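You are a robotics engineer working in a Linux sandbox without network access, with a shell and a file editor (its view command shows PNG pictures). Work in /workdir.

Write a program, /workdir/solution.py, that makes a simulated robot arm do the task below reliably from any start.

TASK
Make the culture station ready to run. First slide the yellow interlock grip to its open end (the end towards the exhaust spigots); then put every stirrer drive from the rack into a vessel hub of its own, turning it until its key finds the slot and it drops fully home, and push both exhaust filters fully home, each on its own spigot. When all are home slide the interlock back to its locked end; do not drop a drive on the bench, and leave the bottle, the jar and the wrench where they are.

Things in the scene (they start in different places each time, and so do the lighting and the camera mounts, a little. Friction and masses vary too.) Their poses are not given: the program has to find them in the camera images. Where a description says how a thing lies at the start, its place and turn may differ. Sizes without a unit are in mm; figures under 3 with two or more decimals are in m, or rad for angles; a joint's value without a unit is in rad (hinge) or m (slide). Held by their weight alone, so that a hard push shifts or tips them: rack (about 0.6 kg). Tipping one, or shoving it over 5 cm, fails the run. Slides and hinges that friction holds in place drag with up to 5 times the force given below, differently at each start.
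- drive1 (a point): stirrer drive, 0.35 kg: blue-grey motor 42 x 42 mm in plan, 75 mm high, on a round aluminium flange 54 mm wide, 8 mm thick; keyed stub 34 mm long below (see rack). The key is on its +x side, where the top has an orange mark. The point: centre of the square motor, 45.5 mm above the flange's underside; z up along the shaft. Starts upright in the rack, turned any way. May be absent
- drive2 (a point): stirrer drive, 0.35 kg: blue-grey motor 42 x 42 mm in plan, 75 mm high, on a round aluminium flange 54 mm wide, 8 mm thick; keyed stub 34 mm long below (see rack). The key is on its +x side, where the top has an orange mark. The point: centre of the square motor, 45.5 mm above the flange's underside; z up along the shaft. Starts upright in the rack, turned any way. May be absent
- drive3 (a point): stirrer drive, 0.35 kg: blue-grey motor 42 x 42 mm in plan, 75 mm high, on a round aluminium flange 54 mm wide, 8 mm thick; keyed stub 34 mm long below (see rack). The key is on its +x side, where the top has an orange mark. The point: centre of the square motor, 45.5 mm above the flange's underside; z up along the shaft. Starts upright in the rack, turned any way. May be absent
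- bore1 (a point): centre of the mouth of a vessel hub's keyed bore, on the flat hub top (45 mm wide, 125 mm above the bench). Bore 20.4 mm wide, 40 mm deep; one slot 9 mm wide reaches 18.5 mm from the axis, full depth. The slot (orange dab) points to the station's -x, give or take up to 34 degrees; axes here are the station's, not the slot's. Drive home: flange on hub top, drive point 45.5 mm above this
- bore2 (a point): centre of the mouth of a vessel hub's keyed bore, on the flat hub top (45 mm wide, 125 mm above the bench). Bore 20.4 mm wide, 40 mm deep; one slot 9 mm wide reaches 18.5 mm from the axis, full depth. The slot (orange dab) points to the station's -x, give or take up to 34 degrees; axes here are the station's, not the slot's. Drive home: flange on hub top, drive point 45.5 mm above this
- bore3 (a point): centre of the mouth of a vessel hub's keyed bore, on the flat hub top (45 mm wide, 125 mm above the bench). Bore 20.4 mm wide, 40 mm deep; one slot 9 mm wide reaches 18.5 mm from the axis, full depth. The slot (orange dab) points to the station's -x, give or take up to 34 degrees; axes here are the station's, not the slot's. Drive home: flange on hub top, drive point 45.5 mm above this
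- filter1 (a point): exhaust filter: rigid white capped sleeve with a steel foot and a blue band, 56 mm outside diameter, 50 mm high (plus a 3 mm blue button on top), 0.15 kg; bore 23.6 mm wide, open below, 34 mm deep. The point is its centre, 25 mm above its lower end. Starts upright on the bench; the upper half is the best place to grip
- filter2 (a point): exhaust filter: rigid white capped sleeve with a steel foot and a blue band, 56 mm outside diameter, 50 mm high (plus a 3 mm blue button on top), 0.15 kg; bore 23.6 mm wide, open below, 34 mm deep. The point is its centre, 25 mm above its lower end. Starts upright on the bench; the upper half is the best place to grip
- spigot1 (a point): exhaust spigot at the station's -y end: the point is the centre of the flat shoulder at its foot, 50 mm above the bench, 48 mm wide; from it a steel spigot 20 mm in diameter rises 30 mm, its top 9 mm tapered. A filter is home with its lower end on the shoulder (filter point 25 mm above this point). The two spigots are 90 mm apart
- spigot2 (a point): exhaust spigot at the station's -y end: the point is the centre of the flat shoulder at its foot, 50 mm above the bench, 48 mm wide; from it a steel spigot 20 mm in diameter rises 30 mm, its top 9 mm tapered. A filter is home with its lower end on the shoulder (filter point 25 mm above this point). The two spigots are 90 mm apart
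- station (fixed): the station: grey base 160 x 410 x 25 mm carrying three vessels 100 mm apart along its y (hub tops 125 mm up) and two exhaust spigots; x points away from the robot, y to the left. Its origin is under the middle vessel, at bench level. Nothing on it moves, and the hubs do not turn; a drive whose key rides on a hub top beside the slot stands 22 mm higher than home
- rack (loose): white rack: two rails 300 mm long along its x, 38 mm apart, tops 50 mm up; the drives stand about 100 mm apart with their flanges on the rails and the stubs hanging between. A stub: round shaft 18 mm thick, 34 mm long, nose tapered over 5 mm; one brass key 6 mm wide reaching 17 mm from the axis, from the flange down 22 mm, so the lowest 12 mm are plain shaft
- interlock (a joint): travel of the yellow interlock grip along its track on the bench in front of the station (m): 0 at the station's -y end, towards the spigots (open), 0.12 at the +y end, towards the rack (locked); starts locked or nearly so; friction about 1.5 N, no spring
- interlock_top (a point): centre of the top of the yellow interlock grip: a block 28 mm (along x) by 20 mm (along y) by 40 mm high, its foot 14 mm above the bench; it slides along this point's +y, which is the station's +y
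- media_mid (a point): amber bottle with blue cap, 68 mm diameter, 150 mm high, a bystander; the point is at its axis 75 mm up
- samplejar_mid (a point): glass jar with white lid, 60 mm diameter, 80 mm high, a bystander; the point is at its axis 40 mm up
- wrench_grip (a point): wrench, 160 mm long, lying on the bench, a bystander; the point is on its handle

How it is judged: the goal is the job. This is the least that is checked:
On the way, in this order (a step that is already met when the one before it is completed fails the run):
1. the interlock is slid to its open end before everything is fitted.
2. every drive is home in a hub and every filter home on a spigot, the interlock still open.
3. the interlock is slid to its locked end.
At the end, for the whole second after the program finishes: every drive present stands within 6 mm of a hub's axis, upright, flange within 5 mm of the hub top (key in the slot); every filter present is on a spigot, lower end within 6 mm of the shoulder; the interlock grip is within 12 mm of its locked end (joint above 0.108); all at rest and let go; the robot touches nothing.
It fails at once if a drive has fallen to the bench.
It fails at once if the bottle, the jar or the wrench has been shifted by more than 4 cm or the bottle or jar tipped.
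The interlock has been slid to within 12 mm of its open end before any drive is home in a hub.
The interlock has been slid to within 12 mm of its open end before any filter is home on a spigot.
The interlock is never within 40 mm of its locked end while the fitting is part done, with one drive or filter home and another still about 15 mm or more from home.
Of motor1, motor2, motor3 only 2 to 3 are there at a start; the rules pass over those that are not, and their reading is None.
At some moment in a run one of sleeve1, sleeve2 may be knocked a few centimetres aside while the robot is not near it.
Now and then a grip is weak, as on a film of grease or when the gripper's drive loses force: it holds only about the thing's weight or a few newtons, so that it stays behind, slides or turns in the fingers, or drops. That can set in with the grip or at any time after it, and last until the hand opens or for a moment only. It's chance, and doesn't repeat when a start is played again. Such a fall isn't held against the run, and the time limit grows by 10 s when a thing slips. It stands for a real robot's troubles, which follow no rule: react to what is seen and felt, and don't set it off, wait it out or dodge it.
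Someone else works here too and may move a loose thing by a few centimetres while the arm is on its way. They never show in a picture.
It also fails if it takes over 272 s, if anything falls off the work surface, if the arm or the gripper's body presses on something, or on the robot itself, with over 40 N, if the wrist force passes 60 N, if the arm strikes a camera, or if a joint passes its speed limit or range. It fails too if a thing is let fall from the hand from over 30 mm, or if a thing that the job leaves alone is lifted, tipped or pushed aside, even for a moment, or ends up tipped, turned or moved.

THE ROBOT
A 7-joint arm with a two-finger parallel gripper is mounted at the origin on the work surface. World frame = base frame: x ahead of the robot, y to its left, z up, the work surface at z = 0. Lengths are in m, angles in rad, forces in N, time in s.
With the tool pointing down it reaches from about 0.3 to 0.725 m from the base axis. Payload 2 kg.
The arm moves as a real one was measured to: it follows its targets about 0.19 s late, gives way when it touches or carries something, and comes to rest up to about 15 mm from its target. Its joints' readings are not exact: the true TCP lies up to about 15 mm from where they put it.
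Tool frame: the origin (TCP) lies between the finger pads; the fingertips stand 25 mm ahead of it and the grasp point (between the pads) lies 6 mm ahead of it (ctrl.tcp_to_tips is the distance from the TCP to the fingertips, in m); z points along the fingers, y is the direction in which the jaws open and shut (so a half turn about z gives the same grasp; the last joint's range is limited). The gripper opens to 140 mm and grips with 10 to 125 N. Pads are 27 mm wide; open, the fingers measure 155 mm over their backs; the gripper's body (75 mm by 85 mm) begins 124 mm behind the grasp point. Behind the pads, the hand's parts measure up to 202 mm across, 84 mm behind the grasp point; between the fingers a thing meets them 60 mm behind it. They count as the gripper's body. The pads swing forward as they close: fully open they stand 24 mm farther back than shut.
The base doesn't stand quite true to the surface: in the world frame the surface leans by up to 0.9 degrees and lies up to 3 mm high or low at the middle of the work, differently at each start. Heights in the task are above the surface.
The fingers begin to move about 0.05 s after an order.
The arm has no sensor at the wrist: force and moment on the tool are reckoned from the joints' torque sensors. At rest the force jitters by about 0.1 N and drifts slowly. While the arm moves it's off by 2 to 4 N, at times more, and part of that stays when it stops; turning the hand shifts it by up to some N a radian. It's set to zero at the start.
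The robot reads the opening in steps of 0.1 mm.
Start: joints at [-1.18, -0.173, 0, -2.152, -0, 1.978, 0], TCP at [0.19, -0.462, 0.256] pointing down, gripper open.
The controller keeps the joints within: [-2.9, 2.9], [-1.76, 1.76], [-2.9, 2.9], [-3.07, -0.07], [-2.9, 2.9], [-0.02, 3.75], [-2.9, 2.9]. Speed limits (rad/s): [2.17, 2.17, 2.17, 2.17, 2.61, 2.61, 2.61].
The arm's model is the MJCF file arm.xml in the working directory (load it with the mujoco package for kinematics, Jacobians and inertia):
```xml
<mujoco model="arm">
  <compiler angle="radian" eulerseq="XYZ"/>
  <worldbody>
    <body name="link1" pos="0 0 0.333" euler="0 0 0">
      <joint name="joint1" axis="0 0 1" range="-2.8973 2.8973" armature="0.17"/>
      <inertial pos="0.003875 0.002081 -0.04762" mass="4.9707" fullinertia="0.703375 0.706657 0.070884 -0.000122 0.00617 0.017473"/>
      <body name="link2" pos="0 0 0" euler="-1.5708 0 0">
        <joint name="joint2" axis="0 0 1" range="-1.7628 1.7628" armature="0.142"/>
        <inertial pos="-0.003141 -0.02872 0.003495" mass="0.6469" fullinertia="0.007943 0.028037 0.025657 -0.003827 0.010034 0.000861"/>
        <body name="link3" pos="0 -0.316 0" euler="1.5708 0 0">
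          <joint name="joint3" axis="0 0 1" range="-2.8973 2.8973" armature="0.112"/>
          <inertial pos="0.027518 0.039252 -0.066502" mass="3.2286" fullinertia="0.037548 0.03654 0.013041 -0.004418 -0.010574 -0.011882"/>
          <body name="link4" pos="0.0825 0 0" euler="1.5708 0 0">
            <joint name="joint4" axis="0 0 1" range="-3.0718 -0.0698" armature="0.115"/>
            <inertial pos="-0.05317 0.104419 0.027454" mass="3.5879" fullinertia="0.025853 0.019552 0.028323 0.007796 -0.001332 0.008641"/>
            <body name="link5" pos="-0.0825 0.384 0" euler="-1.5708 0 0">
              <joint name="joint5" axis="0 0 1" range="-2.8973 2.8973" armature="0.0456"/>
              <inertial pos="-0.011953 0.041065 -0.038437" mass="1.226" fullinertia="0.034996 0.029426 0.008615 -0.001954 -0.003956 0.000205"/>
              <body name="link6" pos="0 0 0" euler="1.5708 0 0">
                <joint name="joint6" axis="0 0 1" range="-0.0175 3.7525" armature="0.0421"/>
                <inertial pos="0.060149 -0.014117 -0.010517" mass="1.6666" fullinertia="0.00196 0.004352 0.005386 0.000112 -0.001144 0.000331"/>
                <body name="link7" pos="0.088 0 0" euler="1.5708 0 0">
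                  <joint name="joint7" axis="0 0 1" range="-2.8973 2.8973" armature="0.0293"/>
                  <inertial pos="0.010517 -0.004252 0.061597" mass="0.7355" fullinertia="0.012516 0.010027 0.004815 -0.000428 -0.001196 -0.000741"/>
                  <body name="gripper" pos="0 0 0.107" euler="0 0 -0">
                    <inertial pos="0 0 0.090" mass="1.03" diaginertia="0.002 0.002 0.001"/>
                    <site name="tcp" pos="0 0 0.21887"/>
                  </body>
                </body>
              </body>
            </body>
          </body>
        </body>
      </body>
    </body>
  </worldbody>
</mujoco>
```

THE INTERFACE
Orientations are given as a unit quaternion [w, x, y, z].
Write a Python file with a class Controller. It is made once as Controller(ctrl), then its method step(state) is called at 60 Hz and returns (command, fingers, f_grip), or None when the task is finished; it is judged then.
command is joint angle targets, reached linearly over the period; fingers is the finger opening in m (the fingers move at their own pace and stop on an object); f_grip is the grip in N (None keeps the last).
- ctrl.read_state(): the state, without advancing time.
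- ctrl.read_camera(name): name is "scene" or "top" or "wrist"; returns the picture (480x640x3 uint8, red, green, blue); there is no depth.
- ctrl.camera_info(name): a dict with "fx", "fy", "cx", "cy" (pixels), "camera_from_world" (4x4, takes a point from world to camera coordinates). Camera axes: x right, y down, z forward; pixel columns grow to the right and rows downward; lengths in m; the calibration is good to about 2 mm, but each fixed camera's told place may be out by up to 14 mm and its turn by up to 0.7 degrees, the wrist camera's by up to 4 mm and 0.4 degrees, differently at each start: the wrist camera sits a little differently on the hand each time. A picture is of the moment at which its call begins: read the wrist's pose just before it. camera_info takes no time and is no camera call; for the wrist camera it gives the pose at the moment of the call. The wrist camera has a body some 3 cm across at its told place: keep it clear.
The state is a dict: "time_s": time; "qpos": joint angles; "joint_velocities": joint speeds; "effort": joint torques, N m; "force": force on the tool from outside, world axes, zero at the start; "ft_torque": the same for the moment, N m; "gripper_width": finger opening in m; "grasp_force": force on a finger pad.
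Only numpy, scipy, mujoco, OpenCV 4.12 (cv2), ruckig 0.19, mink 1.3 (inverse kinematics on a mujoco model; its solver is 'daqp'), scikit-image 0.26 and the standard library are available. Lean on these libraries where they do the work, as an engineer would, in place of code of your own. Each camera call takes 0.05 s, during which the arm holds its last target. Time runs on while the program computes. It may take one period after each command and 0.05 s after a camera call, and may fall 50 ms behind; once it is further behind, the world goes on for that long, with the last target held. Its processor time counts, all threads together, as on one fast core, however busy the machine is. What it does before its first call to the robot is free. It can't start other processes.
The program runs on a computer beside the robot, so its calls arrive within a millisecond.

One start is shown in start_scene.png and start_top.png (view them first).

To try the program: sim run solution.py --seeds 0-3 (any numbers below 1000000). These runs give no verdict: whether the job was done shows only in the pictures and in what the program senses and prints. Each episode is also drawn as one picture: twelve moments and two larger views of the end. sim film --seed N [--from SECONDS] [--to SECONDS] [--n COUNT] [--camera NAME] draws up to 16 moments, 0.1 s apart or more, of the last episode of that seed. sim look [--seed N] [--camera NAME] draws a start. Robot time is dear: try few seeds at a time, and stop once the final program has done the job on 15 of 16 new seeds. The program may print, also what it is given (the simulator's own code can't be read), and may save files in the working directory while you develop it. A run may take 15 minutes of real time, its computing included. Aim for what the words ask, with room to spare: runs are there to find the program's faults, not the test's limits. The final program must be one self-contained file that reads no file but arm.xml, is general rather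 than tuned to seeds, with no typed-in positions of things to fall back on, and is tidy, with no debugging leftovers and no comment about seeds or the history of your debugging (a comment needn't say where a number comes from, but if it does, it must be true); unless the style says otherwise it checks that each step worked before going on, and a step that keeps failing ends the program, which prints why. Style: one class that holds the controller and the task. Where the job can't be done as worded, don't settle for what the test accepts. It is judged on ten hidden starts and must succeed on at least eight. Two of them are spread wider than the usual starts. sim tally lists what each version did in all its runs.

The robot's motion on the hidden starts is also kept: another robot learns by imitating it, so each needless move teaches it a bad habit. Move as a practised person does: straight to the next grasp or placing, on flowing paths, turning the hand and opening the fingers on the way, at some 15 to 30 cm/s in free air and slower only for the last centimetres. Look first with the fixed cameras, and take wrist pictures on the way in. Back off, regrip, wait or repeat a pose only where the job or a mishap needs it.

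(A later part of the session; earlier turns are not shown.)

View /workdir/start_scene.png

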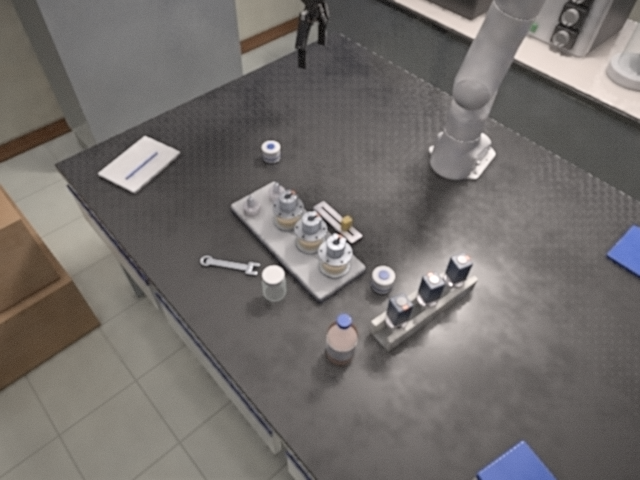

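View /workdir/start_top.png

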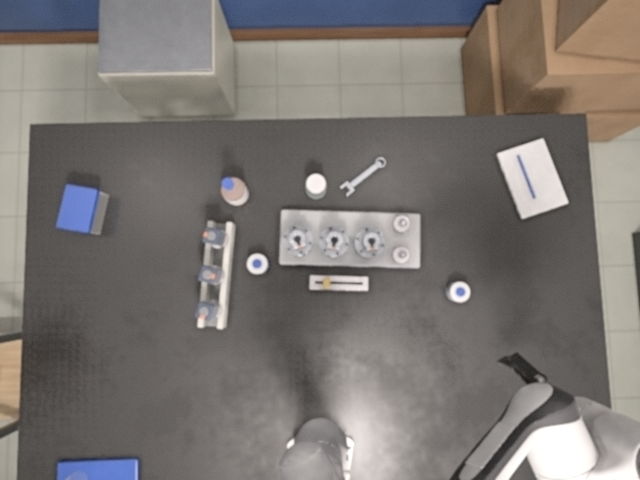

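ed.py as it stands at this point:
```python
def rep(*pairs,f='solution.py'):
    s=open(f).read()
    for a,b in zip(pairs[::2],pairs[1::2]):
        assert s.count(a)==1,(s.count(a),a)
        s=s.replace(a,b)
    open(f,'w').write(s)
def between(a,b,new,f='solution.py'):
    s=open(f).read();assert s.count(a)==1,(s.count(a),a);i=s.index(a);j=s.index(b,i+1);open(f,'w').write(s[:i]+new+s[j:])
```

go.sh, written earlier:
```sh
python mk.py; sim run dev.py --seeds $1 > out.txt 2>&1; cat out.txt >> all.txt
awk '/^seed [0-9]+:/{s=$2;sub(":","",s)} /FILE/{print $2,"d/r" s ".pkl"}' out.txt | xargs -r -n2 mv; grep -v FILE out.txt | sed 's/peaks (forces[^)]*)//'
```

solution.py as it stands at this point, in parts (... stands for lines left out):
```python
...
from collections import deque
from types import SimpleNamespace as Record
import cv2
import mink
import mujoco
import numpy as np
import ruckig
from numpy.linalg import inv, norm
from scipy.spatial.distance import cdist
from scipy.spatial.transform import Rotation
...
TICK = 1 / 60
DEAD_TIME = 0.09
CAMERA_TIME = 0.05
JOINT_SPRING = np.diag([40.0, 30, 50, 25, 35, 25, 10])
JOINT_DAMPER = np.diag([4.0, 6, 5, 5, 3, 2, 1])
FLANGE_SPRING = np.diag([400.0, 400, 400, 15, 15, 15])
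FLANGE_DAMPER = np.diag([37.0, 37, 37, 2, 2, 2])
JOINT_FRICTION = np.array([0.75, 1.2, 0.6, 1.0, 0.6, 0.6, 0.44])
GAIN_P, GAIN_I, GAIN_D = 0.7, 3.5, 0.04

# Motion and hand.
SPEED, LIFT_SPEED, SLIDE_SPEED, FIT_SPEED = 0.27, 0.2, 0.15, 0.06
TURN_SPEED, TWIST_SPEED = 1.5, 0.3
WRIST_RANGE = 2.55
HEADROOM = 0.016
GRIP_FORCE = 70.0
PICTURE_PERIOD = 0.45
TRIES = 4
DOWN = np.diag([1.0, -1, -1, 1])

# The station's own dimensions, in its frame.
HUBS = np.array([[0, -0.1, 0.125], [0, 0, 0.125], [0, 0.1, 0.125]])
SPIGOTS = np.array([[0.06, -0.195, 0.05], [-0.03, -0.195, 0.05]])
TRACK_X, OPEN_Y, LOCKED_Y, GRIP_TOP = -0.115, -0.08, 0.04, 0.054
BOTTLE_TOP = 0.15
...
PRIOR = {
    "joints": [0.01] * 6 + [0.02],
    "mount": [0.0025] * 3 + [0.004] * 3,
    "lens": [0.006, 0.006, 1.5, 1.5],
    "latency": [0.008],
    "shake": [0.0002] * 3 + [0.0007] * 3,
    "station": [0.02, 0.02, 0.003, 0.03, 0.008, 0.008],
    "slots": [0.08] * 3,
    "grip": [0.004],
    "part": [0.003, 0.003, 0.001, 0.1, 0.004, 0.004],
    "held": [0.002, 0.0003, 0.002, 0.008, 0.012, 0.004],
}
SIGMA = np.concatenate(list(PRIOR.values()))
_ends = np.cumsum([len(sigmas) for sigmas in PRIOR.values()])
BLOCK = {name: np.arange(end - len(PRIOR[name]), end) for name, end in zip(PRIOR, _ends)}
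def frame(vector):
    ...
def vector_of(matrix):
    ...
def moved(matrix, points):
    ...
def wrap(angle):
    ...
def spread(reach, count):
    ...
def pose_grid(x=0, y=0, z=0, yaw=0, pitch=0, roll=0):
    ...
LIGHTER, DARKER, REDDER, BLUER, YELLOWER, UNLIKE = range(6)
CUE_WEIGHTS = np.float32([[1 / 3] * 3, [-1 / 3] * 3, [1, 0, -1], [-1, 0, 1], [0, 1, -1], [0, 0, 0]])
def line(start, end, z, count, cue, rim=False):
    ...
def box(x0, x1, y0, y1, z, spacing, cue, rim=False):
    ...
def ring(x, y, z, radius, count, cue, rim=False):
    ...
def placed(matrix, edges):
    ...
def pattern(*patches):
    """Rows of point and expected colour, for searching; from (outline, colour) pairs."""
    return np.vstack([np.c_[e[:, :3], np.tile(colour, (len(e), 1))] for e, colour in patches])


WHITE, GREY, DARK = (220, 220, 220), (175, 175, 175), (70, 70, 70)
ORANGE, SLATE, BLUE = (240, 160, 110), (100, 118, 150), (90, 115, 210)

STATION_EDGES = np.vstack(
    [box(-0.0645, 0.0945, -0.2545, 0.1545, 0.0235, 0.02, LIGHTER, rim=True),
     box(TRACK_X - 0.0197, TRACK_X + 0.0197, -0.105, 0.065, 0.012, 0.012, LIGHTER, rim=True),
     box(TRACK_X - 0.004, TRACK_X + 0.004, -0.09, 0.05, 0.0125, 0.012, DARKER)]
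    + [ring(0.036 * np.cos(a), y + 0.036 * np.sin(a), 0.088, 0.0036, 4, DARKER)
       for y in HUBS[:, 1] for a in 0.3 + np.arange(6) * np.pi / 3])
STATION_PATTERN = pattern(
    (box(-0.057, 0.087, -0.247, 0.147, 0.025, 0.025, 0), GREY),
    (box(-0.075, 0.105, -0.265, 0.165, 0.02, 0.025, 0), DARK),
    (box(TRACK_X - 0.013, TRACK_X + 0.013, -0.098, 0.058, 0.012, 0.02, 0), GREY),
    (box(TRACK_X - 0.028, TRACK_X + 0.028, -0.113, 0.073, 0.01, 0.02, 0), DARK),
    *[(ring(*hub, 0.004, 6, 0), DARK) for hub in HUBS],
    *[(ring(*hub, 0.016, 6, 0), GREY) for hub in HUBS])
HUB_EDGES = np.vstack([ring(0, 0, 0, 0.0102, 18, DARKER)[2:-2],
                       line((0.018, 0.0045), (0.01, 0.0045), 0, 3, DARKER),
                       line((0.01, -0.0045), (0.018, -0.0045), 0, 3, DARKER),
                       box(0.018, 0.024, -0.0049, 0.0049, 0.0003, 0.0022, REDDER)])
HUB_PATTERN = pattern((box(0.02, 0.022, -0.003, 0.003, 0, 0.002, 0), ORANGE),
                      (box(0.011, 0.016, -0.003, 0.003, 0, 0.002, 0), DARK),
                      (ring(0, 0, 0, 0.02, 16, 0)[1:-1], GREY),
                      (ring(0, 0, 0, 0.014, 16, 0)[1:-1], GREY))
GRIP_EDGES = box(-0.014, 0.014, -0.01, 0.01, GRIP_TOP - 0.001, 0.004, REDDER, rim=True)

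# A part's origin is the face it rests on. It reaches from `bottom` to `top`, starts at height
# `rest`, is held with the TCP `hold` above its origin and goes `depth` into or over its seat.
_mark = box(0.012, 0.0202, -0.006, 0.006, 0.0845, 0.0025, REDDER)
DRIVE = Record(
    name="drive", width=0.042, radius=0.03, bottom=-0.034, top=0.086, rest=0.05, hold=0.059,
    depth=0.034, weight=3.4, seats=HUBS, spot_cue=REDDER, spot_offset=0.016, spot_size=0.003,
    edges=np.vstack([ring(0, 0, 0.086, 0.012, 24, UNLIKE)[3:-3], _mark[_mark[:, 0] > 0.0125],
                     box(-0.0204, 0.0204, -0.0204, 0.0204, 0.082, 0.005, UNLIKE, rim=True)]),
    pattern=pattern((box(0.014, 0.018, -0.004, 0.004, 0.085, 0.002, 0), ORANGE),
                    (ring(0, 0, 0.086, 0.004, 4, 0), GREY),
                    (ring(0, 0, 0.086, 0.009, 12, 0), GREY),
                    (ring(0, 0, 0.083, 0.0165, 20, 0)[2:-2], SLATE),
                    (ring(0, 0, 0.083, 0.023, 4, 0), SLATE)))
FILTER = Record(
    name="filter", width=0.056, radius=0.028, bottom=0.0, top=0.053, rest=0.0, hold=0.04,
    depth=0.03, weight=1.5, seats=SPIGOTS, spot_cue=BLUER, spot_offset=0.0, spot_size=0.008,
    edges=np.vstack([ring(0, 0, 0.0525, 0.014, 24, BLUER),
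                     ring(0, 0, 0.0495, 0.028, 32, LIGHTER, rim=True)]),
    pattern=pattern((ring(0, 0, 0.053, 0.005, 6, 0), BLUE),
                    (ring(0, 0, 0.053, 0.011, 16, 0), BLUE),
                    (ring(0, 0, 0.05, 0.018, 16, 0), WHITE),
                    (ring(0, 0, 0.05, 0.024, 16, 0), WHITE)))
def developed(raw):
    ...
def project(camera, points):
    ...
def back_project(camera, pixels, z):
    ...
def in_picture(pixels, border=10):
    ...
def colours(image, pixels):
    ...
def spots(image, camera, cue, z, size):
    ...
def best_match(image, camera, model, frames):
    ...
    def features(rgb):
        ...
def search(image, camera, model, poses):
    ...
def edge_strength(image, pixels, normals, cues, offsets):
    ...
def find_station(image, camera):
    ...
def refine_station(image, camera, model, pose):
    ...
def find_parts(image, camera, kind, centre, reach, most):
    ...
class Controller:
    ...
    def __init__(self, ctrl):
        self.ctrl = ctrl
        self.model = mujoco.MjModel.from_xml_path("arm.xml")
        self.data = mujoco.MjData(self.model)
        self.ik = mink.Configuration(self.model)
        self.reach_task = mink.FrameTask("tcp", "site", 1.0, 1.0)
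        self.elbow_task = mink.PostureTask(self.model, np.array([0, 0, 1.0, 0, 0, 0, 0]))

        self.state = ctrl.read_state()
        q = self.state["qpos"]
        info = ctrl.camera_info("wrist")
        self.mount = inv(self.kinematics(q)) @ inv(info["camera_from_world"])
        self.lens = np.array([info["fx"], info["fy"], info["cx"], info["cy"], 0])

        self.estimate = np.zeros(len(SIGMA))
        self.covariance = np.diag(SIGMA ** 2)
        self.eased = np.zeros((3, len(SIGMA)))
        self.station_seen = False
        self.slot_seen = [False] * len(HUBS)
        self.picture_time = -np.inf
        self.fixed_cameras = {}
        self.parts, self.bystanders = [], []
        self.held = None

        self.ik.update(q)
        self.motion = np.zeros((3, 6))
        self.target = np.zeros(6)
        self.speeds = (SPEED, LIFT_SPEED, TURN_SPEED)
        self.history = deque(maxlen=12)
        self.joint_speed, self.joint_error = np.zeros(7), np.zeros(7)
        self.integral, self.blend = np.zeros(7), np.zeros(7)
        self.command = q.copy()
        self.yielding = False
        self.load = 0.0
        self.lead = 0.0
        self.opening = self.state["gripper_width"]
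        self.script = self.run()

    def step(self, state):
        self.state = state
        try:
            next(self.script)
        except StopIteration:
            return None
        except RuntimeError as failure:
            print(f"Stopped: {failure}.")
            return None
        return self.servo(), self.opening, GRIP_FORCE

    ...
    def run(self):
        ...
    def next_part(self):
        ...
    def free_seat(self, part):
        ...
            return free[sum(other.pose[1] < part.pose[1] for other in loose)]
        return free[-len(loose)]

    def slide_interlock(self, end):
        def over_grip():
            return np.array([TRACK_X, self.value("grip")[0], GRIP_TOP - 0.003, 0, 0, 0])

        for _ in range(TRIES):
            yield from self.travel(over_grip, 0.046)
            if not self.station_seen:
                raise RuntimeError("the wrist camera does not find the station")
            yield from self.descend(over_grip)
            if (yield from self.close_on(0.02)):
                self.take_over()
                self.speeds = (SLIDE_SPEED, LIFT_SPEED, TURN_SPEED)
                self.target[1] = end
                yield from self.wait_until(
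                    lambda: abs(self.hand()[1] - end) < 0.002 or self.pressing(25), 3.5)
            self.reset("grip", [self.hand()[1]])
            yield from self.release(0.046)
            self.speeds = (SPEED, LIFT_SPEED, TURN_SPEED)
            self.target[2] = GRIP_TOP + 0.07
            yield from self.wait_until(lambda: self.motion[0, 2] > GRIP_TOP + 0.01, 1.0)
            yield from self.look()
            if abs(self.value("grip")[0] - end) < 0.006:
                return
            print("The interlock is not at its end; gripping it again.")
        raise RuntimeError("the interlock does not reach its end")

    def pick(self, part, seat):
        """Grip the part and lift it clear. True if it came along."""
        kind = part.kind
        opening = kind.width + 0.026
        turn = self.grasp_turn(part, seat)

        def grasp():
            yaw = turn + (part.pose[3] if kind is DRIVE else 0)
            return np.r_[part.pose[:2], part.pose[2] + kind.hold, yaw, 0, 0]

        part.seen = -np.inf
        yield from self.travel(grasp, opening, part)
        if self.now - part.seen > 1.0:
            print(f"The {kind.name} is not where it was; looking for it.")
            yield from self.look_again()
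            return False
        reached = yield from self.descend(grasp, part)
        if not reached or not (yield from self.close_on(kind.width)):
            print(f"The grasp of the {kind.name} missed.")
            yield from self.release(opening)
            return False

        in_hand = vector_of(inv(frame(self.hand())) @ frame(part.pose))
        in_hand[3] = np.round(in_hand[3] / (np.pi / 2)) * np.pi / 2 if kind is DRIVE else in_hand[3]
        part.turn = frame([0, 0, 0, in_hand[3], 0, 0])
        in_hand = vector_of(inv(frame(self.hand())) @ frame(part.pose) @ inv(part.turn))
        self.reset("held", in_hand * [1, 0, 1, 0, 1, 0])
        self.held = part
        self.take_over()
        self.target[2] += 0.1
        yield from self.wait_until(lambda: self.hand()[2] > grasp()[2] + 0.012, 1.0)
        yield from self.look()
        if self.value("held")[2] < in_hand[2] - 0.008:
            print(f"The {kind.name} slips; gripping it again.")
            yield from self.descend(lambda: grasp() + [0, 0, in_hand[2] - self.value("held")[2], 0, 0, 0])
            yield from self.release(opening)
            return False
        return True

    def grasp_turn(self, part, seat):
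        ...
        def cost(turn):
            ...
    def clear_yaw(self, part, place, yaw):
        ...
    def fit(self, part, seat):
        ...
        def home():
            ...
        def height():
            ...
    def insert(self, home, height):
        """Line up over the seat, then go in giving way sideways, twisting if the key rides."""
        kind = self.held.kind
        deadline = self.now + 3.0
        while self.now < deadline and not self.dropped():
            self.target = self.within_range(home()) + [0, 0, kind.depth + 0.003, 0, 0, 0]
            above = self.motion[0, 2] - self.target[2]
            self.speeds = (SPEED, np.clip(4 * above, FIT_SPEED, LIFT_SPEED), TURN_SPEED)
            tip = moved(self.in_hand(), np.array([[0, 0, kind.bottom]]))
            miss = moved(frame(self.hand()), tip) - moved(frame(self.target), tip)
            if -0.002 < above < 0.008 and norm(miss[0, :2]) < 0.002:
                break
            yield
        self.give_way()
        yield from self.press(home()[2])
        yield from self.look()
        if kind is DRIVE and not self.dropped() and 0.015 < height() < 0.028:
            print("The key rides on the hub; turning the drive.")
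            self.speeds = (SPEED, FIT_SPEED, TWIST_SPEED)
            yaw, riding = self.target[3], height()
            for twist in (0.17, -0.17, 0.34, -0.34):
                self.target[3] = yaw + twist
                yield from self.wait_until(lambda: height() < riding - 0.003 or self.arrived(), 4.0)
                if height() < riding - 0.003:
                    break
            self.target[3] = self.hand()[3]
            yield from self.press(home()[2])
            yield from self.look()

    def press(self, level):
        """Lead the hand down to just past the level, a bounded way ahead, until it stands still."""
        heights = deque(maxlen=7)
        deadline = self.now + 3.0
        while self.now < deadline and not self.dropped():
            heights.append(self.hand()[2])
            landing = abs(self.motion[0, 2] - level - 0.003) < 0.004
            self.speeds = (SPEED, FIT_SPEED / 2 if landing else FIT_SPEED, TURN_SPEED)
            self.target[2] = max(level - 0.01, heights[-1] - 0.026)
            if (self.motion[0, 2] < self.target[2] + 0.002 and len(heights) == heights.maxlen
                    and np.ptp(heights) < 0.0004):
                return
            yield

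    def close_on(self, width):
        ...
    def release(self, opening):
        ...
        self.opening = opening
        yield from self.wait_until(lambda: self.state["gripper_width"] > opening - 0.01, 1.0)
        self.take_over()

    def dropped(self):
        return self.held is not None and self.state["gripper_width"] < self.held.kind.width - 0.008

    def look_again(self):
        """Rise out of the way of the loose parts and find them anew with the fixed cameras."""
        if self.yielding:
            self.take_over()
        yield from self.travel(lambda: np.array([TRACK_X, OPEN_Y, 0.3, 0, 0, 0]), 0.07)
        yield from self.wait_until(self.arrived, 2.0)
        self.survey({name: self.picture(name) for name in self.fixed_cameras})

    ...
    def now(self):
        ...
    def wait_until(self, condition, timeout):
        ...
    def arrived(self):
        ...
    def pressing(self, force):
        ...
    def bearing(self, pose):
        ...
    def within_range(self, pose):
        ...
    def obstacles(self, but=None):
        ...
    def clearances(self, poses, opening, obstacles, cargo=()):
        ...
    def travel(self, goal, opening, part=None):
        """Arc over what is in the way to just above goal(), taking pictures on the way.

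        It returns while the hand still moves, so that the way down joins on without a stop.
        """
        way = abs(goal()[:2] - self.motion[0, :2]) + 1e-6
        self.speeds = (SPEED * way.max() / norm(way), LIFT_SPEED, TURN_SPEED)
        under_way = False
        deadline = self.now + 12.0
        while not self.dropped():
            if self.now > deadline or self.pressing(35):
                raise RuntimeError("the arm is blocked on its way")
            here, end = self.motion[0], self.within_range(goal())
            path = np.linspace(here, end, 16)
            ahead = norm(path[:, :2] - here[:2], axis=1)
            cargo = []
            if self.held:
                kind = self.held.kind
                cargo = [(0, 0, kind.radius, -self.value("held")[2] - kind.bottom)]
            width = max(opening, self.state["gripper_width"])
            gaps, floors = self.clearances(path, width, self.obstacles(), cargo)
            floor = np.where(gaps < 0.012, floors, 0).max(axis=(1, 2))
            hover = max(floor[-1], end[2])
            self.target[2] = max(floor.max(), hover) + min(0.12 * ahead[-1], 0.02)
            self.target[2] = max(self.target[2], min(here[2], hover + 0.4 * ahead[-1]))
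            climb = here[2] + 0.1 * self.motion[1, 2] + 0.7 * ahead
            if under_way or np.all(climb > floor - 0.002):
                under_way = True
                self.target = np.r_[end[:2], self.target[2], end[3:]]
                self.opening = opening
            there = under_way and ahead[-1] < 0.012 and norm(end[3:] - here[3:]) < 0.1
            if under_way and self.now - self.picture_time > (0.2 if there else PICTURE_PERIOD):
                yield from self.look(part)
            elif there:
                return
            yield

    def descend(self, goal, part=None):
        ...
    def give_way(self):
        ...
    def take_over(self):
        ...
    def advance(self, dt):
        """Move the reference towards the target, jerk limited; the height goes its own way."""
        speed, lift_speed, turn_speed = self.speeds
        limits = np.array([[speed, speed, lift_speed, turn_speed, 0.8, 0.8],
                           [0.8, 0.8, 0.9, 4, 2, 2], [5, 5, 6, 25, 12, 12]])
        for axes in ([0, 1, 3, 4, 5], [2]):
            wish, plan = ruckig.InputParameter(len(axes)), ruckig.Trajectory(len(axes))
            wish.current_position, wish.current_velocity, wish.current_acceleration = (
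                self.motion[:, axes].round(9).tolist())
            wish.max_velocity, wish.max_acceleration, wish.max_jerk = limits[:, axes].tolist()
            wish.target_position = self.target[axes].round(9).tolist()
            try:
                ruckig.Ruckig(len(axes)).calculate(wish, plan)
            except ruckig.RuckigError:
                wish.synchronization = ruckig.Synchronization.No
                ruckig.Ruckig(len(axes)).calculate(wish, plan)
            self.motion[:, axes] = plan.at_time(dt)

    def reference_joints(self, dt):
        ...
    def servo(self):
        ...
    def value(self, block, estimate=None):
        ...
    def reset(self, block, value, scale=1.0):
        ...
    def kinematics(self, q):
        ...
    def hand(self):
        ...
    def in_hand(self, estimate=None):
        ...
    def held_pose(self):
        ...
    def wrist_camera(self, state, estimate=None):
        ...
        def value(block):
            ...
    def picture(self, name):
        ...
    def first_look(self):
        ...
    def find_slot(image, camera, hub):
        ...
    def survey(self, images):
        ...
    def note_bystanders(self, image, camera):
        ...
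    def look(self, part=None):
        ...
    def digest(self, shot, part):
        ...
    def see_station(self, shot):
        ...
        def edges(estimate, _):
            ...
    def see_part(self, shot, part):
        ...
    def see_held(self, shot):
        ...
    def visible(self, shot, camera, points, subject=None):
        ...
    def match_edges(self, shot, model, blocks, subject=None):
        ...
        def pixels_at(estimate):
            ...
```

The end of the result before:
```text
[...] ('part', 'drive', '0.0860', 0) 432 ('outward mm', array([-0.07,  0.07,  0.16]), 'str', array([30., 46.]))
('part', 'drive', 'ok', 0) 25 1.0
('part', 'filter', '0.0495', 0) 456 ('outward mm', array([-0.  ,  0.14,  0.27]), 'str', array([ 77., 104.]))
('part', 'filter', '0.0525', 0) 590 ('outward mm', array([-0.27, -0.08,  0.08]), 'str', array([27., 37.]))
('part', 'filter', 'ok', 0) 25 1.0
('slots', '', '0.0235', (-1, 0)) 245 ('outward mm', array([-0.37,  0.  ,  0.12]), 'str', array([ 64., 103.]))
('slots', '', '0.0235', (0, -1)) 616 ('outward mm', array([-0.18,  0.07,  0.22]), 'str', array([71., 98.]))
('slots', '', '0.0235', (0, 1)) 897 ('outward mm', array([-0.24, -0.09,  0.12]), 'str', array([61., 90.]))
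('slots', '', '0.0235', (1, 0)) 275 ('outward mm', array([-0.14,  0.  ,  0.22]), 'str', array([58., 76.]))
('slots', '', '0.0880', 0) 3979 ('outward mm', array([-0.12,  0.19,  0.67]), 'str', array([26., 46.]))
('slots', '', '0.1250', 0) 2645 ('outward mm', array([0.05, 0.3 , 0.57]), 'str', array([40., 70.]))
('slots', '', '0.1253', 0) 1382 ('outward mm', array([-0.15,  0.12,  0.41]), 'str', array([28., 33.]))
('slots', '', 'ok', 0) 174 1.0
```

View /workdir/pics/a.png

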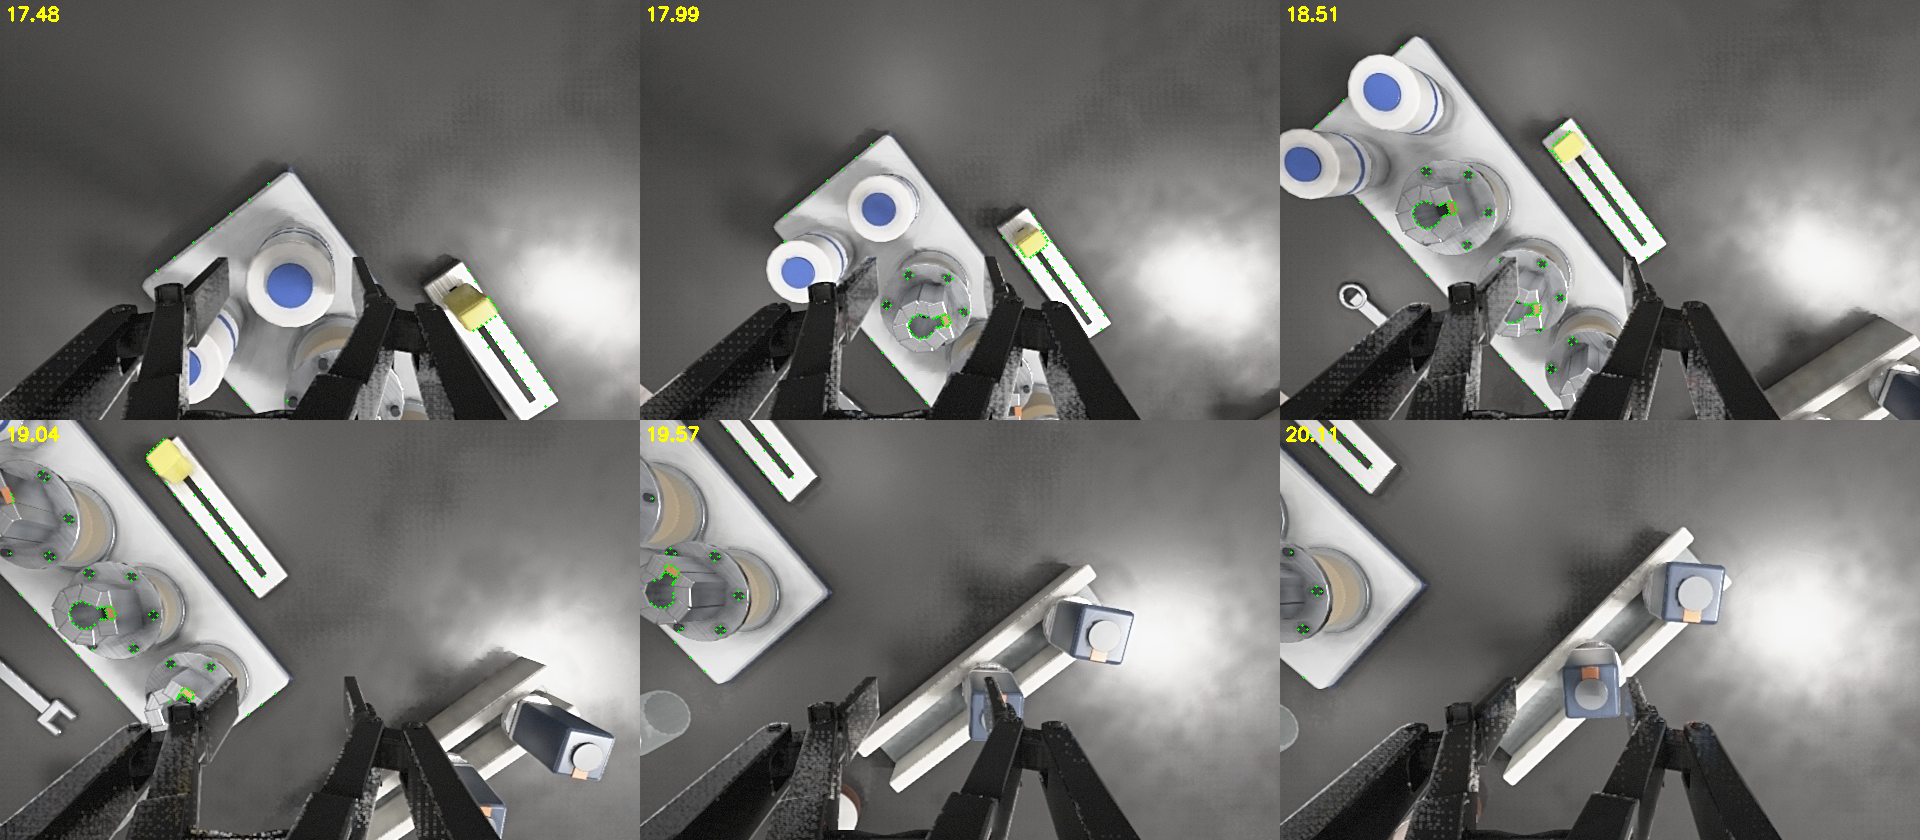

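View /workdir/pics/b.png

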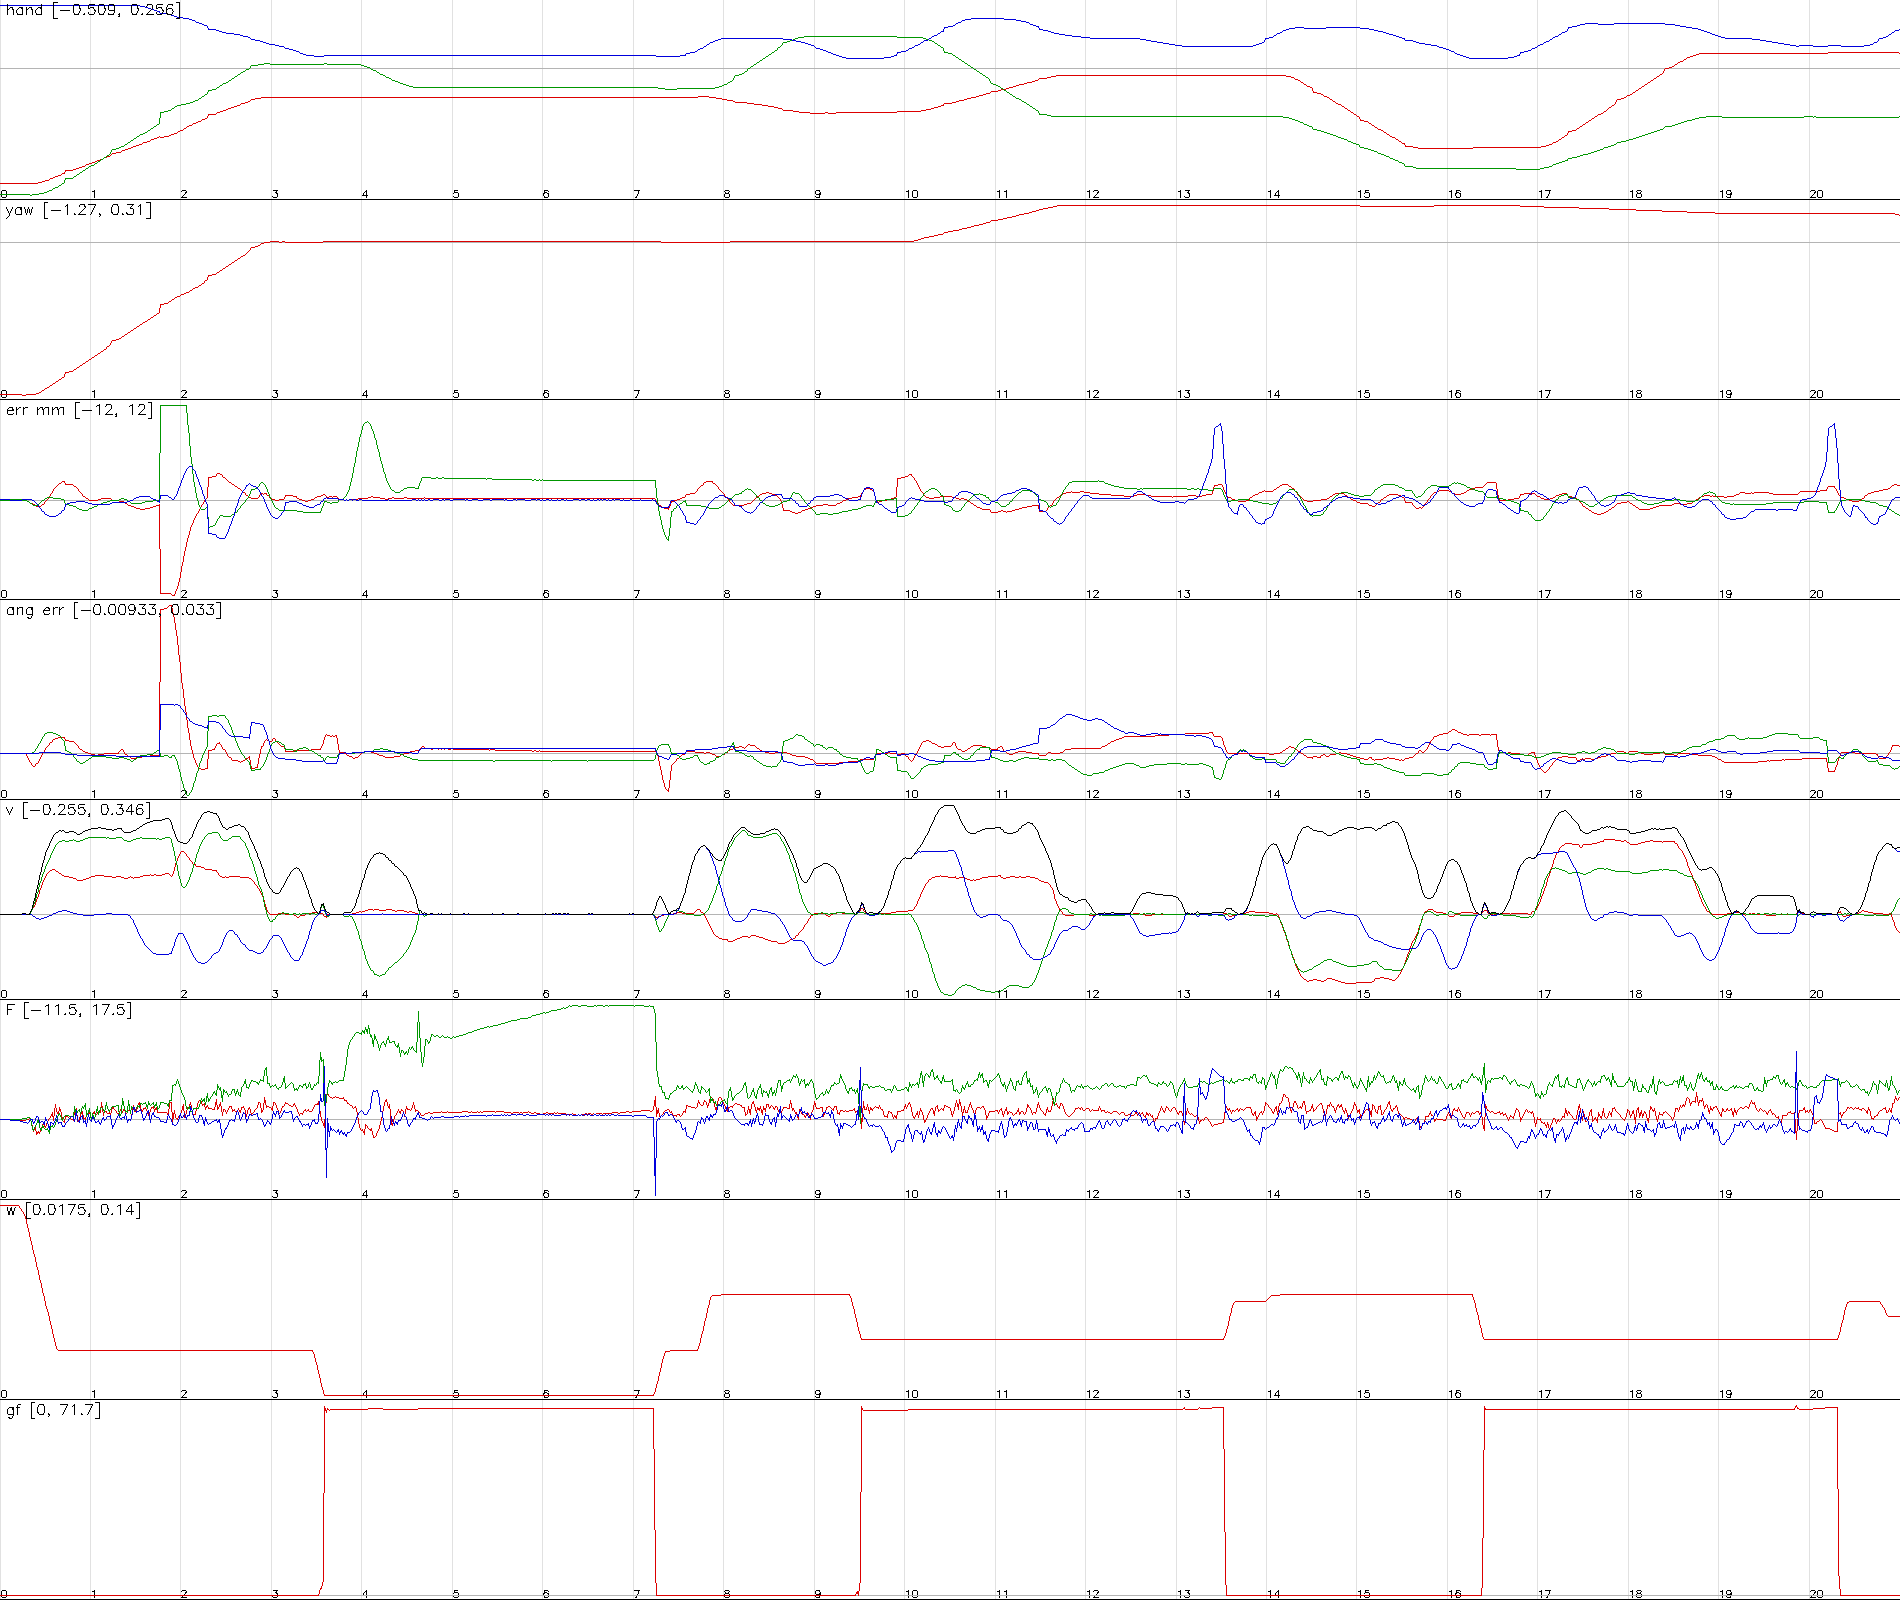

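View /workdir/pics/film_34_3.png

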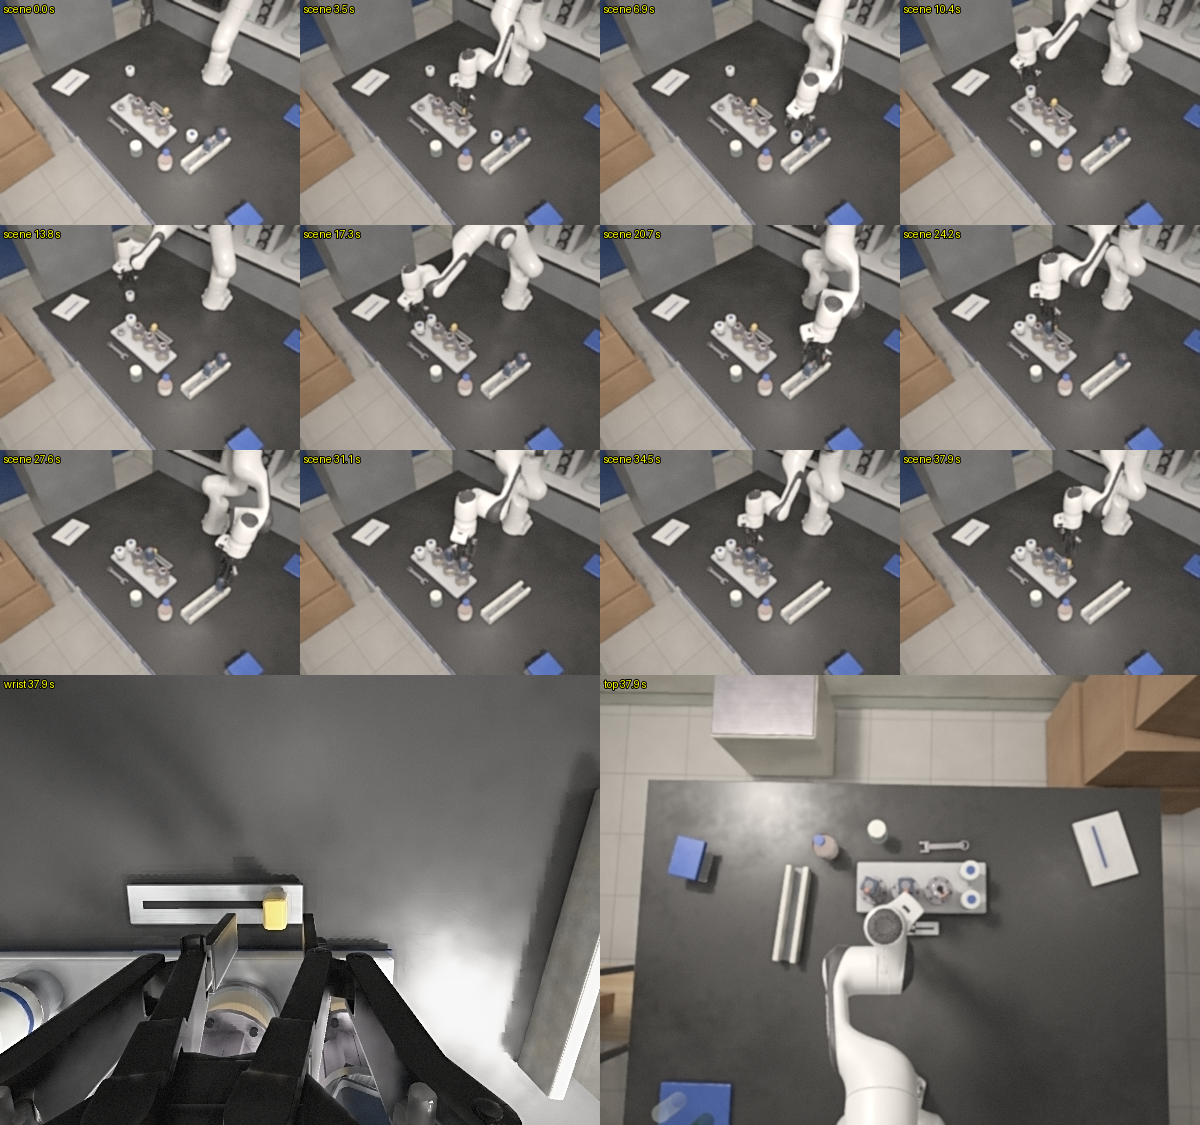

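```bash
cd /workdir; export OMP_NUM_THREADS=1 OPENBLAS_NUM_THREADS=1; python - <<'E'
from ed import *
rep('''                self.target[1] = end
                yield from self.wait_until(
                    lambda: abs(self.hand()[1] - end) < 0.002 or self.pressing(25), 3.5)
''','''                self.target[1] = end + 0.002 * np.sign(end - self.target[1])
                yield from self.wait_until(at_end, 3.0)
''','''        for _ in range(TRIES):
''','''        def at_end():
            return abs(self.hand()[1] - end) < 0.005 and norm(self.state["joint_velocities"]) < 0.04

        for _ in range(TRIES):
''','''            self.target[2] = max(floor.max(), hover) + min(0.12 * ahead[-1], 0.02)
            self.target[2] = max(self.target[2], min(here[2], hover + 0.4 * ahead[-1]))
''','''            self.target[2] = max(floor.max(), hover) + (0.012 if ahead[-1] > 0.1 else 0)
            glide = (here[2] - hover) / max(self.time_to_go, 0.3)
            sinking = under_way and self.target[2] < here[2]
            self.speeds = (speed, np.clip(glide, 0.04, LIFT_SPEED) if sinking else LIFT_SPEED,
                           TURN_SPEED)
''','''        self.speeds = (SPEED * way.max() / norm(way), LIFT_SPEED, TURN_SPEED)
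''','''        speed = SPEED * way.max() / norm(way)
''','''            self.motion[:, axes] = plan.at_time(dt)
''','''            self.motion[:, axes] = plan.at_time(dt)
        self.time_to_go = plan.duration
''','([0, 1, 3, 4, 5], [2])','([2], [0, 1, 3, 4, 5])','''        self.history = deque(maxlen=12)
''','''        self.time_to_go = 0.0
        self.history = deque(maxlen=12)
''','''        if self.now - part.seen > 1.0:
''','''        for _ in range(5):
            if self.now - part.seen < 0.5:
                break
            yield from self.wait_until(lambda: self.now - self.picture_time > 0.1, 1.0)
            yield from self.look(part)
        else:
''','''            self.target = self.within_range(home()) + [0, 0, kind.depth + 0.003, 0, 0, 0]
            above = self.motion[0, 2] - self.target[2]
''','''            self.target = self.within_range(home()) + [0, 0, kind.depth + 0.002, 0, 0, 0]
            above = self.motion[0, 2] - self.target[2]
''','if -0.002 < above < 0.008 and norm(miss[0, :2]) < 0.002:','if -0.001 < above < 0.008 and norm(miss[0, :2]) < kind.play:',
'depth=0.034, weight=3.4, seats=HUBS, spot_cue','depth=0.034, play=0.0025, weight=3.4, seats=HUBS,\n    spot_cue','depth=0.03, weight=1.5, seats=SPIGOTS, spot_cue','depth=0.03, play=0.004, weight=1.5, seats=SPIGOTS,\n    spot_cue',
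'''            landing = abs(self.motion[0, 2] - level - 0.003) < 0.004
            self.speeds = (SPEED, FIT_SPEED / 2 if landing else FIT_SPEED, TURN_SPEED)
''','','''        heights = deque(maxlen=7)
''','''        self.speeds = (SPEED, FIT_SPEED, TURN_SPEED)
        heights = deque(maxlen=7)
''','0.15, 0.06\n','0.15, 0.055\n',
'return self.servo(), self.opening, GRIP_FORCE','return self.servo(), self.opening, FIRM_GRIP if self.slipping() else GRIP_FORCE',
'GRIP_FORCE = 70.0','GRIP_FORCE, FIRM_GRIP = 70.0, 120.0',
'''    def look_again''','''    def slipping(self):
        """Whether the grip has lost its force or the part has been seen to slide down in it."""
        return self.held is not None and (self.state["grasp_force"] < GRIP_FORCE / 2
                                          or -self.value("held")[2] > self.held.kind.hold + 0.008)

    def look_again''','if self.value("held")[2] < in_hand[2] - 0.008:','if self.slipping():',
'''            yield from self.descend(lambda: grasp() + [0, 0, in_hand[2] - self.value("held")[2], 0, 0, 0])
''','''            yield from self.descend(grasp)
''')
E
time sh go.sh 5-12
```

```text
seed 5: ran (41.89 s, 0.36 s of it while the program computed)
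  : {'wrist_N': 11.21, 'joint_speed': 0.76}
  printed:
    10.4 insert filter 1.4s h=0.0 off [ 1. -0.  0.  3. -3. -1.] F [-3. -2.  8.]
    15.8 insert filter 1.6s h=-0.4 off [ 2. -1. -0. -6. -8.  1.] F [-2. -2.  4.]
    20.0 WEAK [-122.  318.  144.]
    20.2 The drive slipped out of the fingers.
    20.2 weak over [-119.  315.  186.]
    27.9 insert drive 1.3s h=0.5 off [ 1.  1.  1.  9.  1. -5.] F [-2. -6.  5.]
    34.9 insert drive 1.2s h=-1.6 off [ 1.  0. -2.  7.  1. -1.] F [ 0. -4.  3.]
    40.4 Done: 4 parts are home and the interlock is locked.
seed 6: ran (46.65 s, 0.3 s of it while the program computed)
  : {'wrist_N': 15.0, 'joint_speed': 0.78}; upsets: ['sleeve1 knocked at 19.8 s']
  printed:
    10.9 insert filter 1.5s h=3.0 off [ 2. -1.  3. -4. -3.  1.] F [-7.  1. 11.]
    17.0 insert filter 1.4s h=2.6 off [ 1. -2.  3. -2. -4. -3.] F [-5.  1.  9.]
    24.5 insert drive 1.3s h=0.0 off [ 0.  0.  0. -1.  1.  3.] F [-2. -3.  4.]
    31.4 insert drive 1.3s h=35.5 off [ 3.  3. 36.  3. -9.  3.] F [-10.  -1.  15.]
    31.4 The drive stopped 36 mm short of home.
    32.6 insert drive 1.2s h=2.3 off [ 1. -0.  2. -1.  2. -0.] F [-7. -1.  8.]
    39.9 insert drive 1.3s h=0.5 off [ 1.  1.  0. -1.  1. -1.] F [-2. -2.  6.]
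    45.1 Done: 5 parts are home and the interlock is locked.
seed 7: ran (36.16 s, 0.23 s of it while the program computed)
  : {'wrist_N': 10.75, 'joint_speed': 0.76}; upsets: ['sleeve1 knocked at 30.2 s']
  printed:
    9.5 insert filter 1.2s h=0.2 off [ 2. -2.  0. -2. -6. -1.] F [-4.  2.  6.]
    16.1 insert filter 1.5s h=-0.9 off [ 2. -1. -1.  1. -8.  0.] F [-3.  1.  5.]
    23.0 insert drive 1.3s h=0.3 off [ 1.  0.  0. -0. -3. -4.] F [-6. -1.  4.]
    29.7 insert drive 1.8s h=-0.5 off [ 1. -1. -0.  4.  1. -4.] F [-6.  1.  4.]
    34.7 Done: 4 parts are home and the interlock is locked.
seed 8: ran (42.6 s, 0.28 s of it while the program computed)
  : {'wrist_N': 11.11, 'joint_speed': 0.76}; upsets: ['sleeve1 was moved 16 mm at 1.1 s', 'sleeve2 knocked at 17.5 s']
  printed:
    9.3 insert filter 1.2s h=1.1 off [ 2. -2.  1. -3. -4. -1.] F [3. 2. 7.]
    16.1 insert filter 1.4s h=0.5 off [ 2. -0.  0. -1. -2.  3.] F [-0.  1.  7.]
    23.3 insert drive 1.3s h=-0.7 off [ 1.  1. -1. -0.  4. -1.] F [-3.  3.  4.]
    30.1 insert drive 1.3s h=0.2 off [ 1.  0.  0.  1. -1. -5.] F [4. 5. 4.]
    36.2 insert drive 1.2s h=1.4 off [ 1.  0.  1. -0.  5.  1.] F [1. 2. 8.]
    41.1 Done: 5 parts are home and the interlock is locked.
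seed 9: ran (43.92 s, 0.28 s of it while the program computed)
  : {'wrist_N': 9.91, 'joint_speed': 0.79}; upsets: ['sleeve1 was moved 22 mm at 1.3 s', 'sleeve2 knocked at 41.2 s']
  printed:
    9.7 insert filter 1.2s h=1.2 off [ 2. -1.  1. -3. -3.  1.] F [-3.  2.  6.]
    16.2 insert filter 1.4s h=-0.4 off [ 2.  1. -0.  2. -7.  4.] F [-4.  1.  3.]
    23.5 insert drive 1.3s h=0.4 off [ 1.  0.  0.  5.  0. -3.] F [-4.  4.  3.]
    30.4 insert drive 1.3s h=0.8 off [ 0.  1.  1.  5.  1. -1.] F [-2.  2.  4.]
    37.4 insert drive 1.3s h=-1.0 off [ 1.  1. -1. -2. -3.  0.] F [-2. -1.  3.]
    42.4 Done: 5 parts are home and the interlock is locked.
seed 10: ran (43.05 s, 0.3 s of it while the program computed)
  : {'wrist_N': 11.21, 'joint_speed': 0.78}; upsets: ['sleeve1 knocked at 16.8 s']
  printed:
    9.0 insert filter 1.2s h=1.4 off [ 2. -1.  1. -1. -5. -2.] F [-3. -2.  9.]
    15.4 insert filter 1.4s h=-0.2 off [ 2.  1. -0.  2. -5.  5.] F [-3. -1.  8.]
    23.0 insert drive 1.3s h=-0.5 off [ 1.  1. -0.  2. -1.  3.] F [-4. -0.  4.]
    30.0 insert drive 1.5s h=0.6 off [1. 1. 1. 5. 1. 1.] F [-3. -2.  6.]
    36.5 insert drive 1.3s h=-1.2 off [ 1.  1. -1.  2.  1.  0.] F [-4. -2.  6.]
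    41.5 Done: 5 parts are home and the interlock is locked.
seed 11: ran (45.38 s, 0.26 s of it while the program computed)
  : {'wrist_N': 11.87, 'joint_speed': 0.38}; upsets: ['sleeve2 knocked at 23.2 s']
  printed:
    7.0 WEAK [-208.  100.   52.]
    7.1 The filter slips; gripping it again.
    7.8 weak over [-210.   99.   44.]
    12.4 insert filter 1.2s h=1.4 off [ 2. -1.  1.  1. -3. -1.] F [1. 0. 7.]
    18.3 insert filter 1.4s h=1.9 off [ 2. -1.  2. -4. -9.  5.] F [0. 1. 6.]
    25.9 insert drive 1.3s h=0.0 off [ 1.  1.  0.  3. -8. -0.] F [-2. -1.  5.]
    31.6 WEAK [  0.   1. 233.]
    31.7 weak over [  0.   1. 233.]
    32.8 insert drive 1.3s h=0.5 off [ 1.  2.  0. -0.  7.  0.] F [-3. -1.  9.]
    39.0 insert drive 1.3s h=1.7 off [0. 1. 2. 3. 3. 3.] F [-2. -2.  8.]
    43.9 Done: 5 parts are home and the interlock is locked.
seed 12: ran (40.09 s, 0.24 s of it while the program computed)
  : {'wrist_N': 12.75, 'joint_speed': 0.65}; upsets: ['sleeve1 knocked at 20.4 s']
  printed:
    8.4 WEAK [-134.   23.  177.]
    8.5 weak over [-125.    2.  177.]
    10.9 insert filter 1.6s h=4.2 off [ 1. -1.  4. -1. -4. -2.] F [-6.  1. 13.]
    10.9 The filter stopped 4 mm short of home.
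    12.3 insert filter 1.5s h=4.2 off [ 1.  0.  4.  0. -2.  4.] F [-5. -1.  9.]
    12.3 The filter stopped 4 mm short of home.
    13.8 insert filter 1.5s h=3.9 off [-2. -1.  4. -3.  4. -1.] F [-8. -0. 11.]
    19.1 insert filter 1.4s h=2.4 off [  1.  -2.   2.   1. -10.  -6.] F [-4.  2. 10.]
    25.9 insert drive 1.3s h=1.2 off [-1.  1.  1.  6. -0.  1.] F [-4. -1.  4.]
    33.7 insert drive 1.2s h=-0.2 off [ 0.  1. -0. -2. -0. -1.] F [-3. -1.  3.]
    38.6 Done: 4 parts are home and the interlock is locked.
seed 5 drawn, picture: /workdir/pics/film_42_5.png
seed 6 drawn, picture: /workdir/pics/film_42_6.png
seed 7 drawn, picture: /workdir/pics/film_42_7.png
seed 8 drawn, picture: /workdir/pics/film_42_8.png
seed 9 drawn, picture: /workdir/pics/film_42_9.png
seed 10 drawn, picture: /workdir/pics/film_42_10.png
seed 11 drawn, picture: /workdir/pics/film_42_11.png
seed 12 drawn, picture: /workdir/pics/film_42_12.png
8 run

real	7m18.970s
user	0m0.116s
sys	0m0.054s
```

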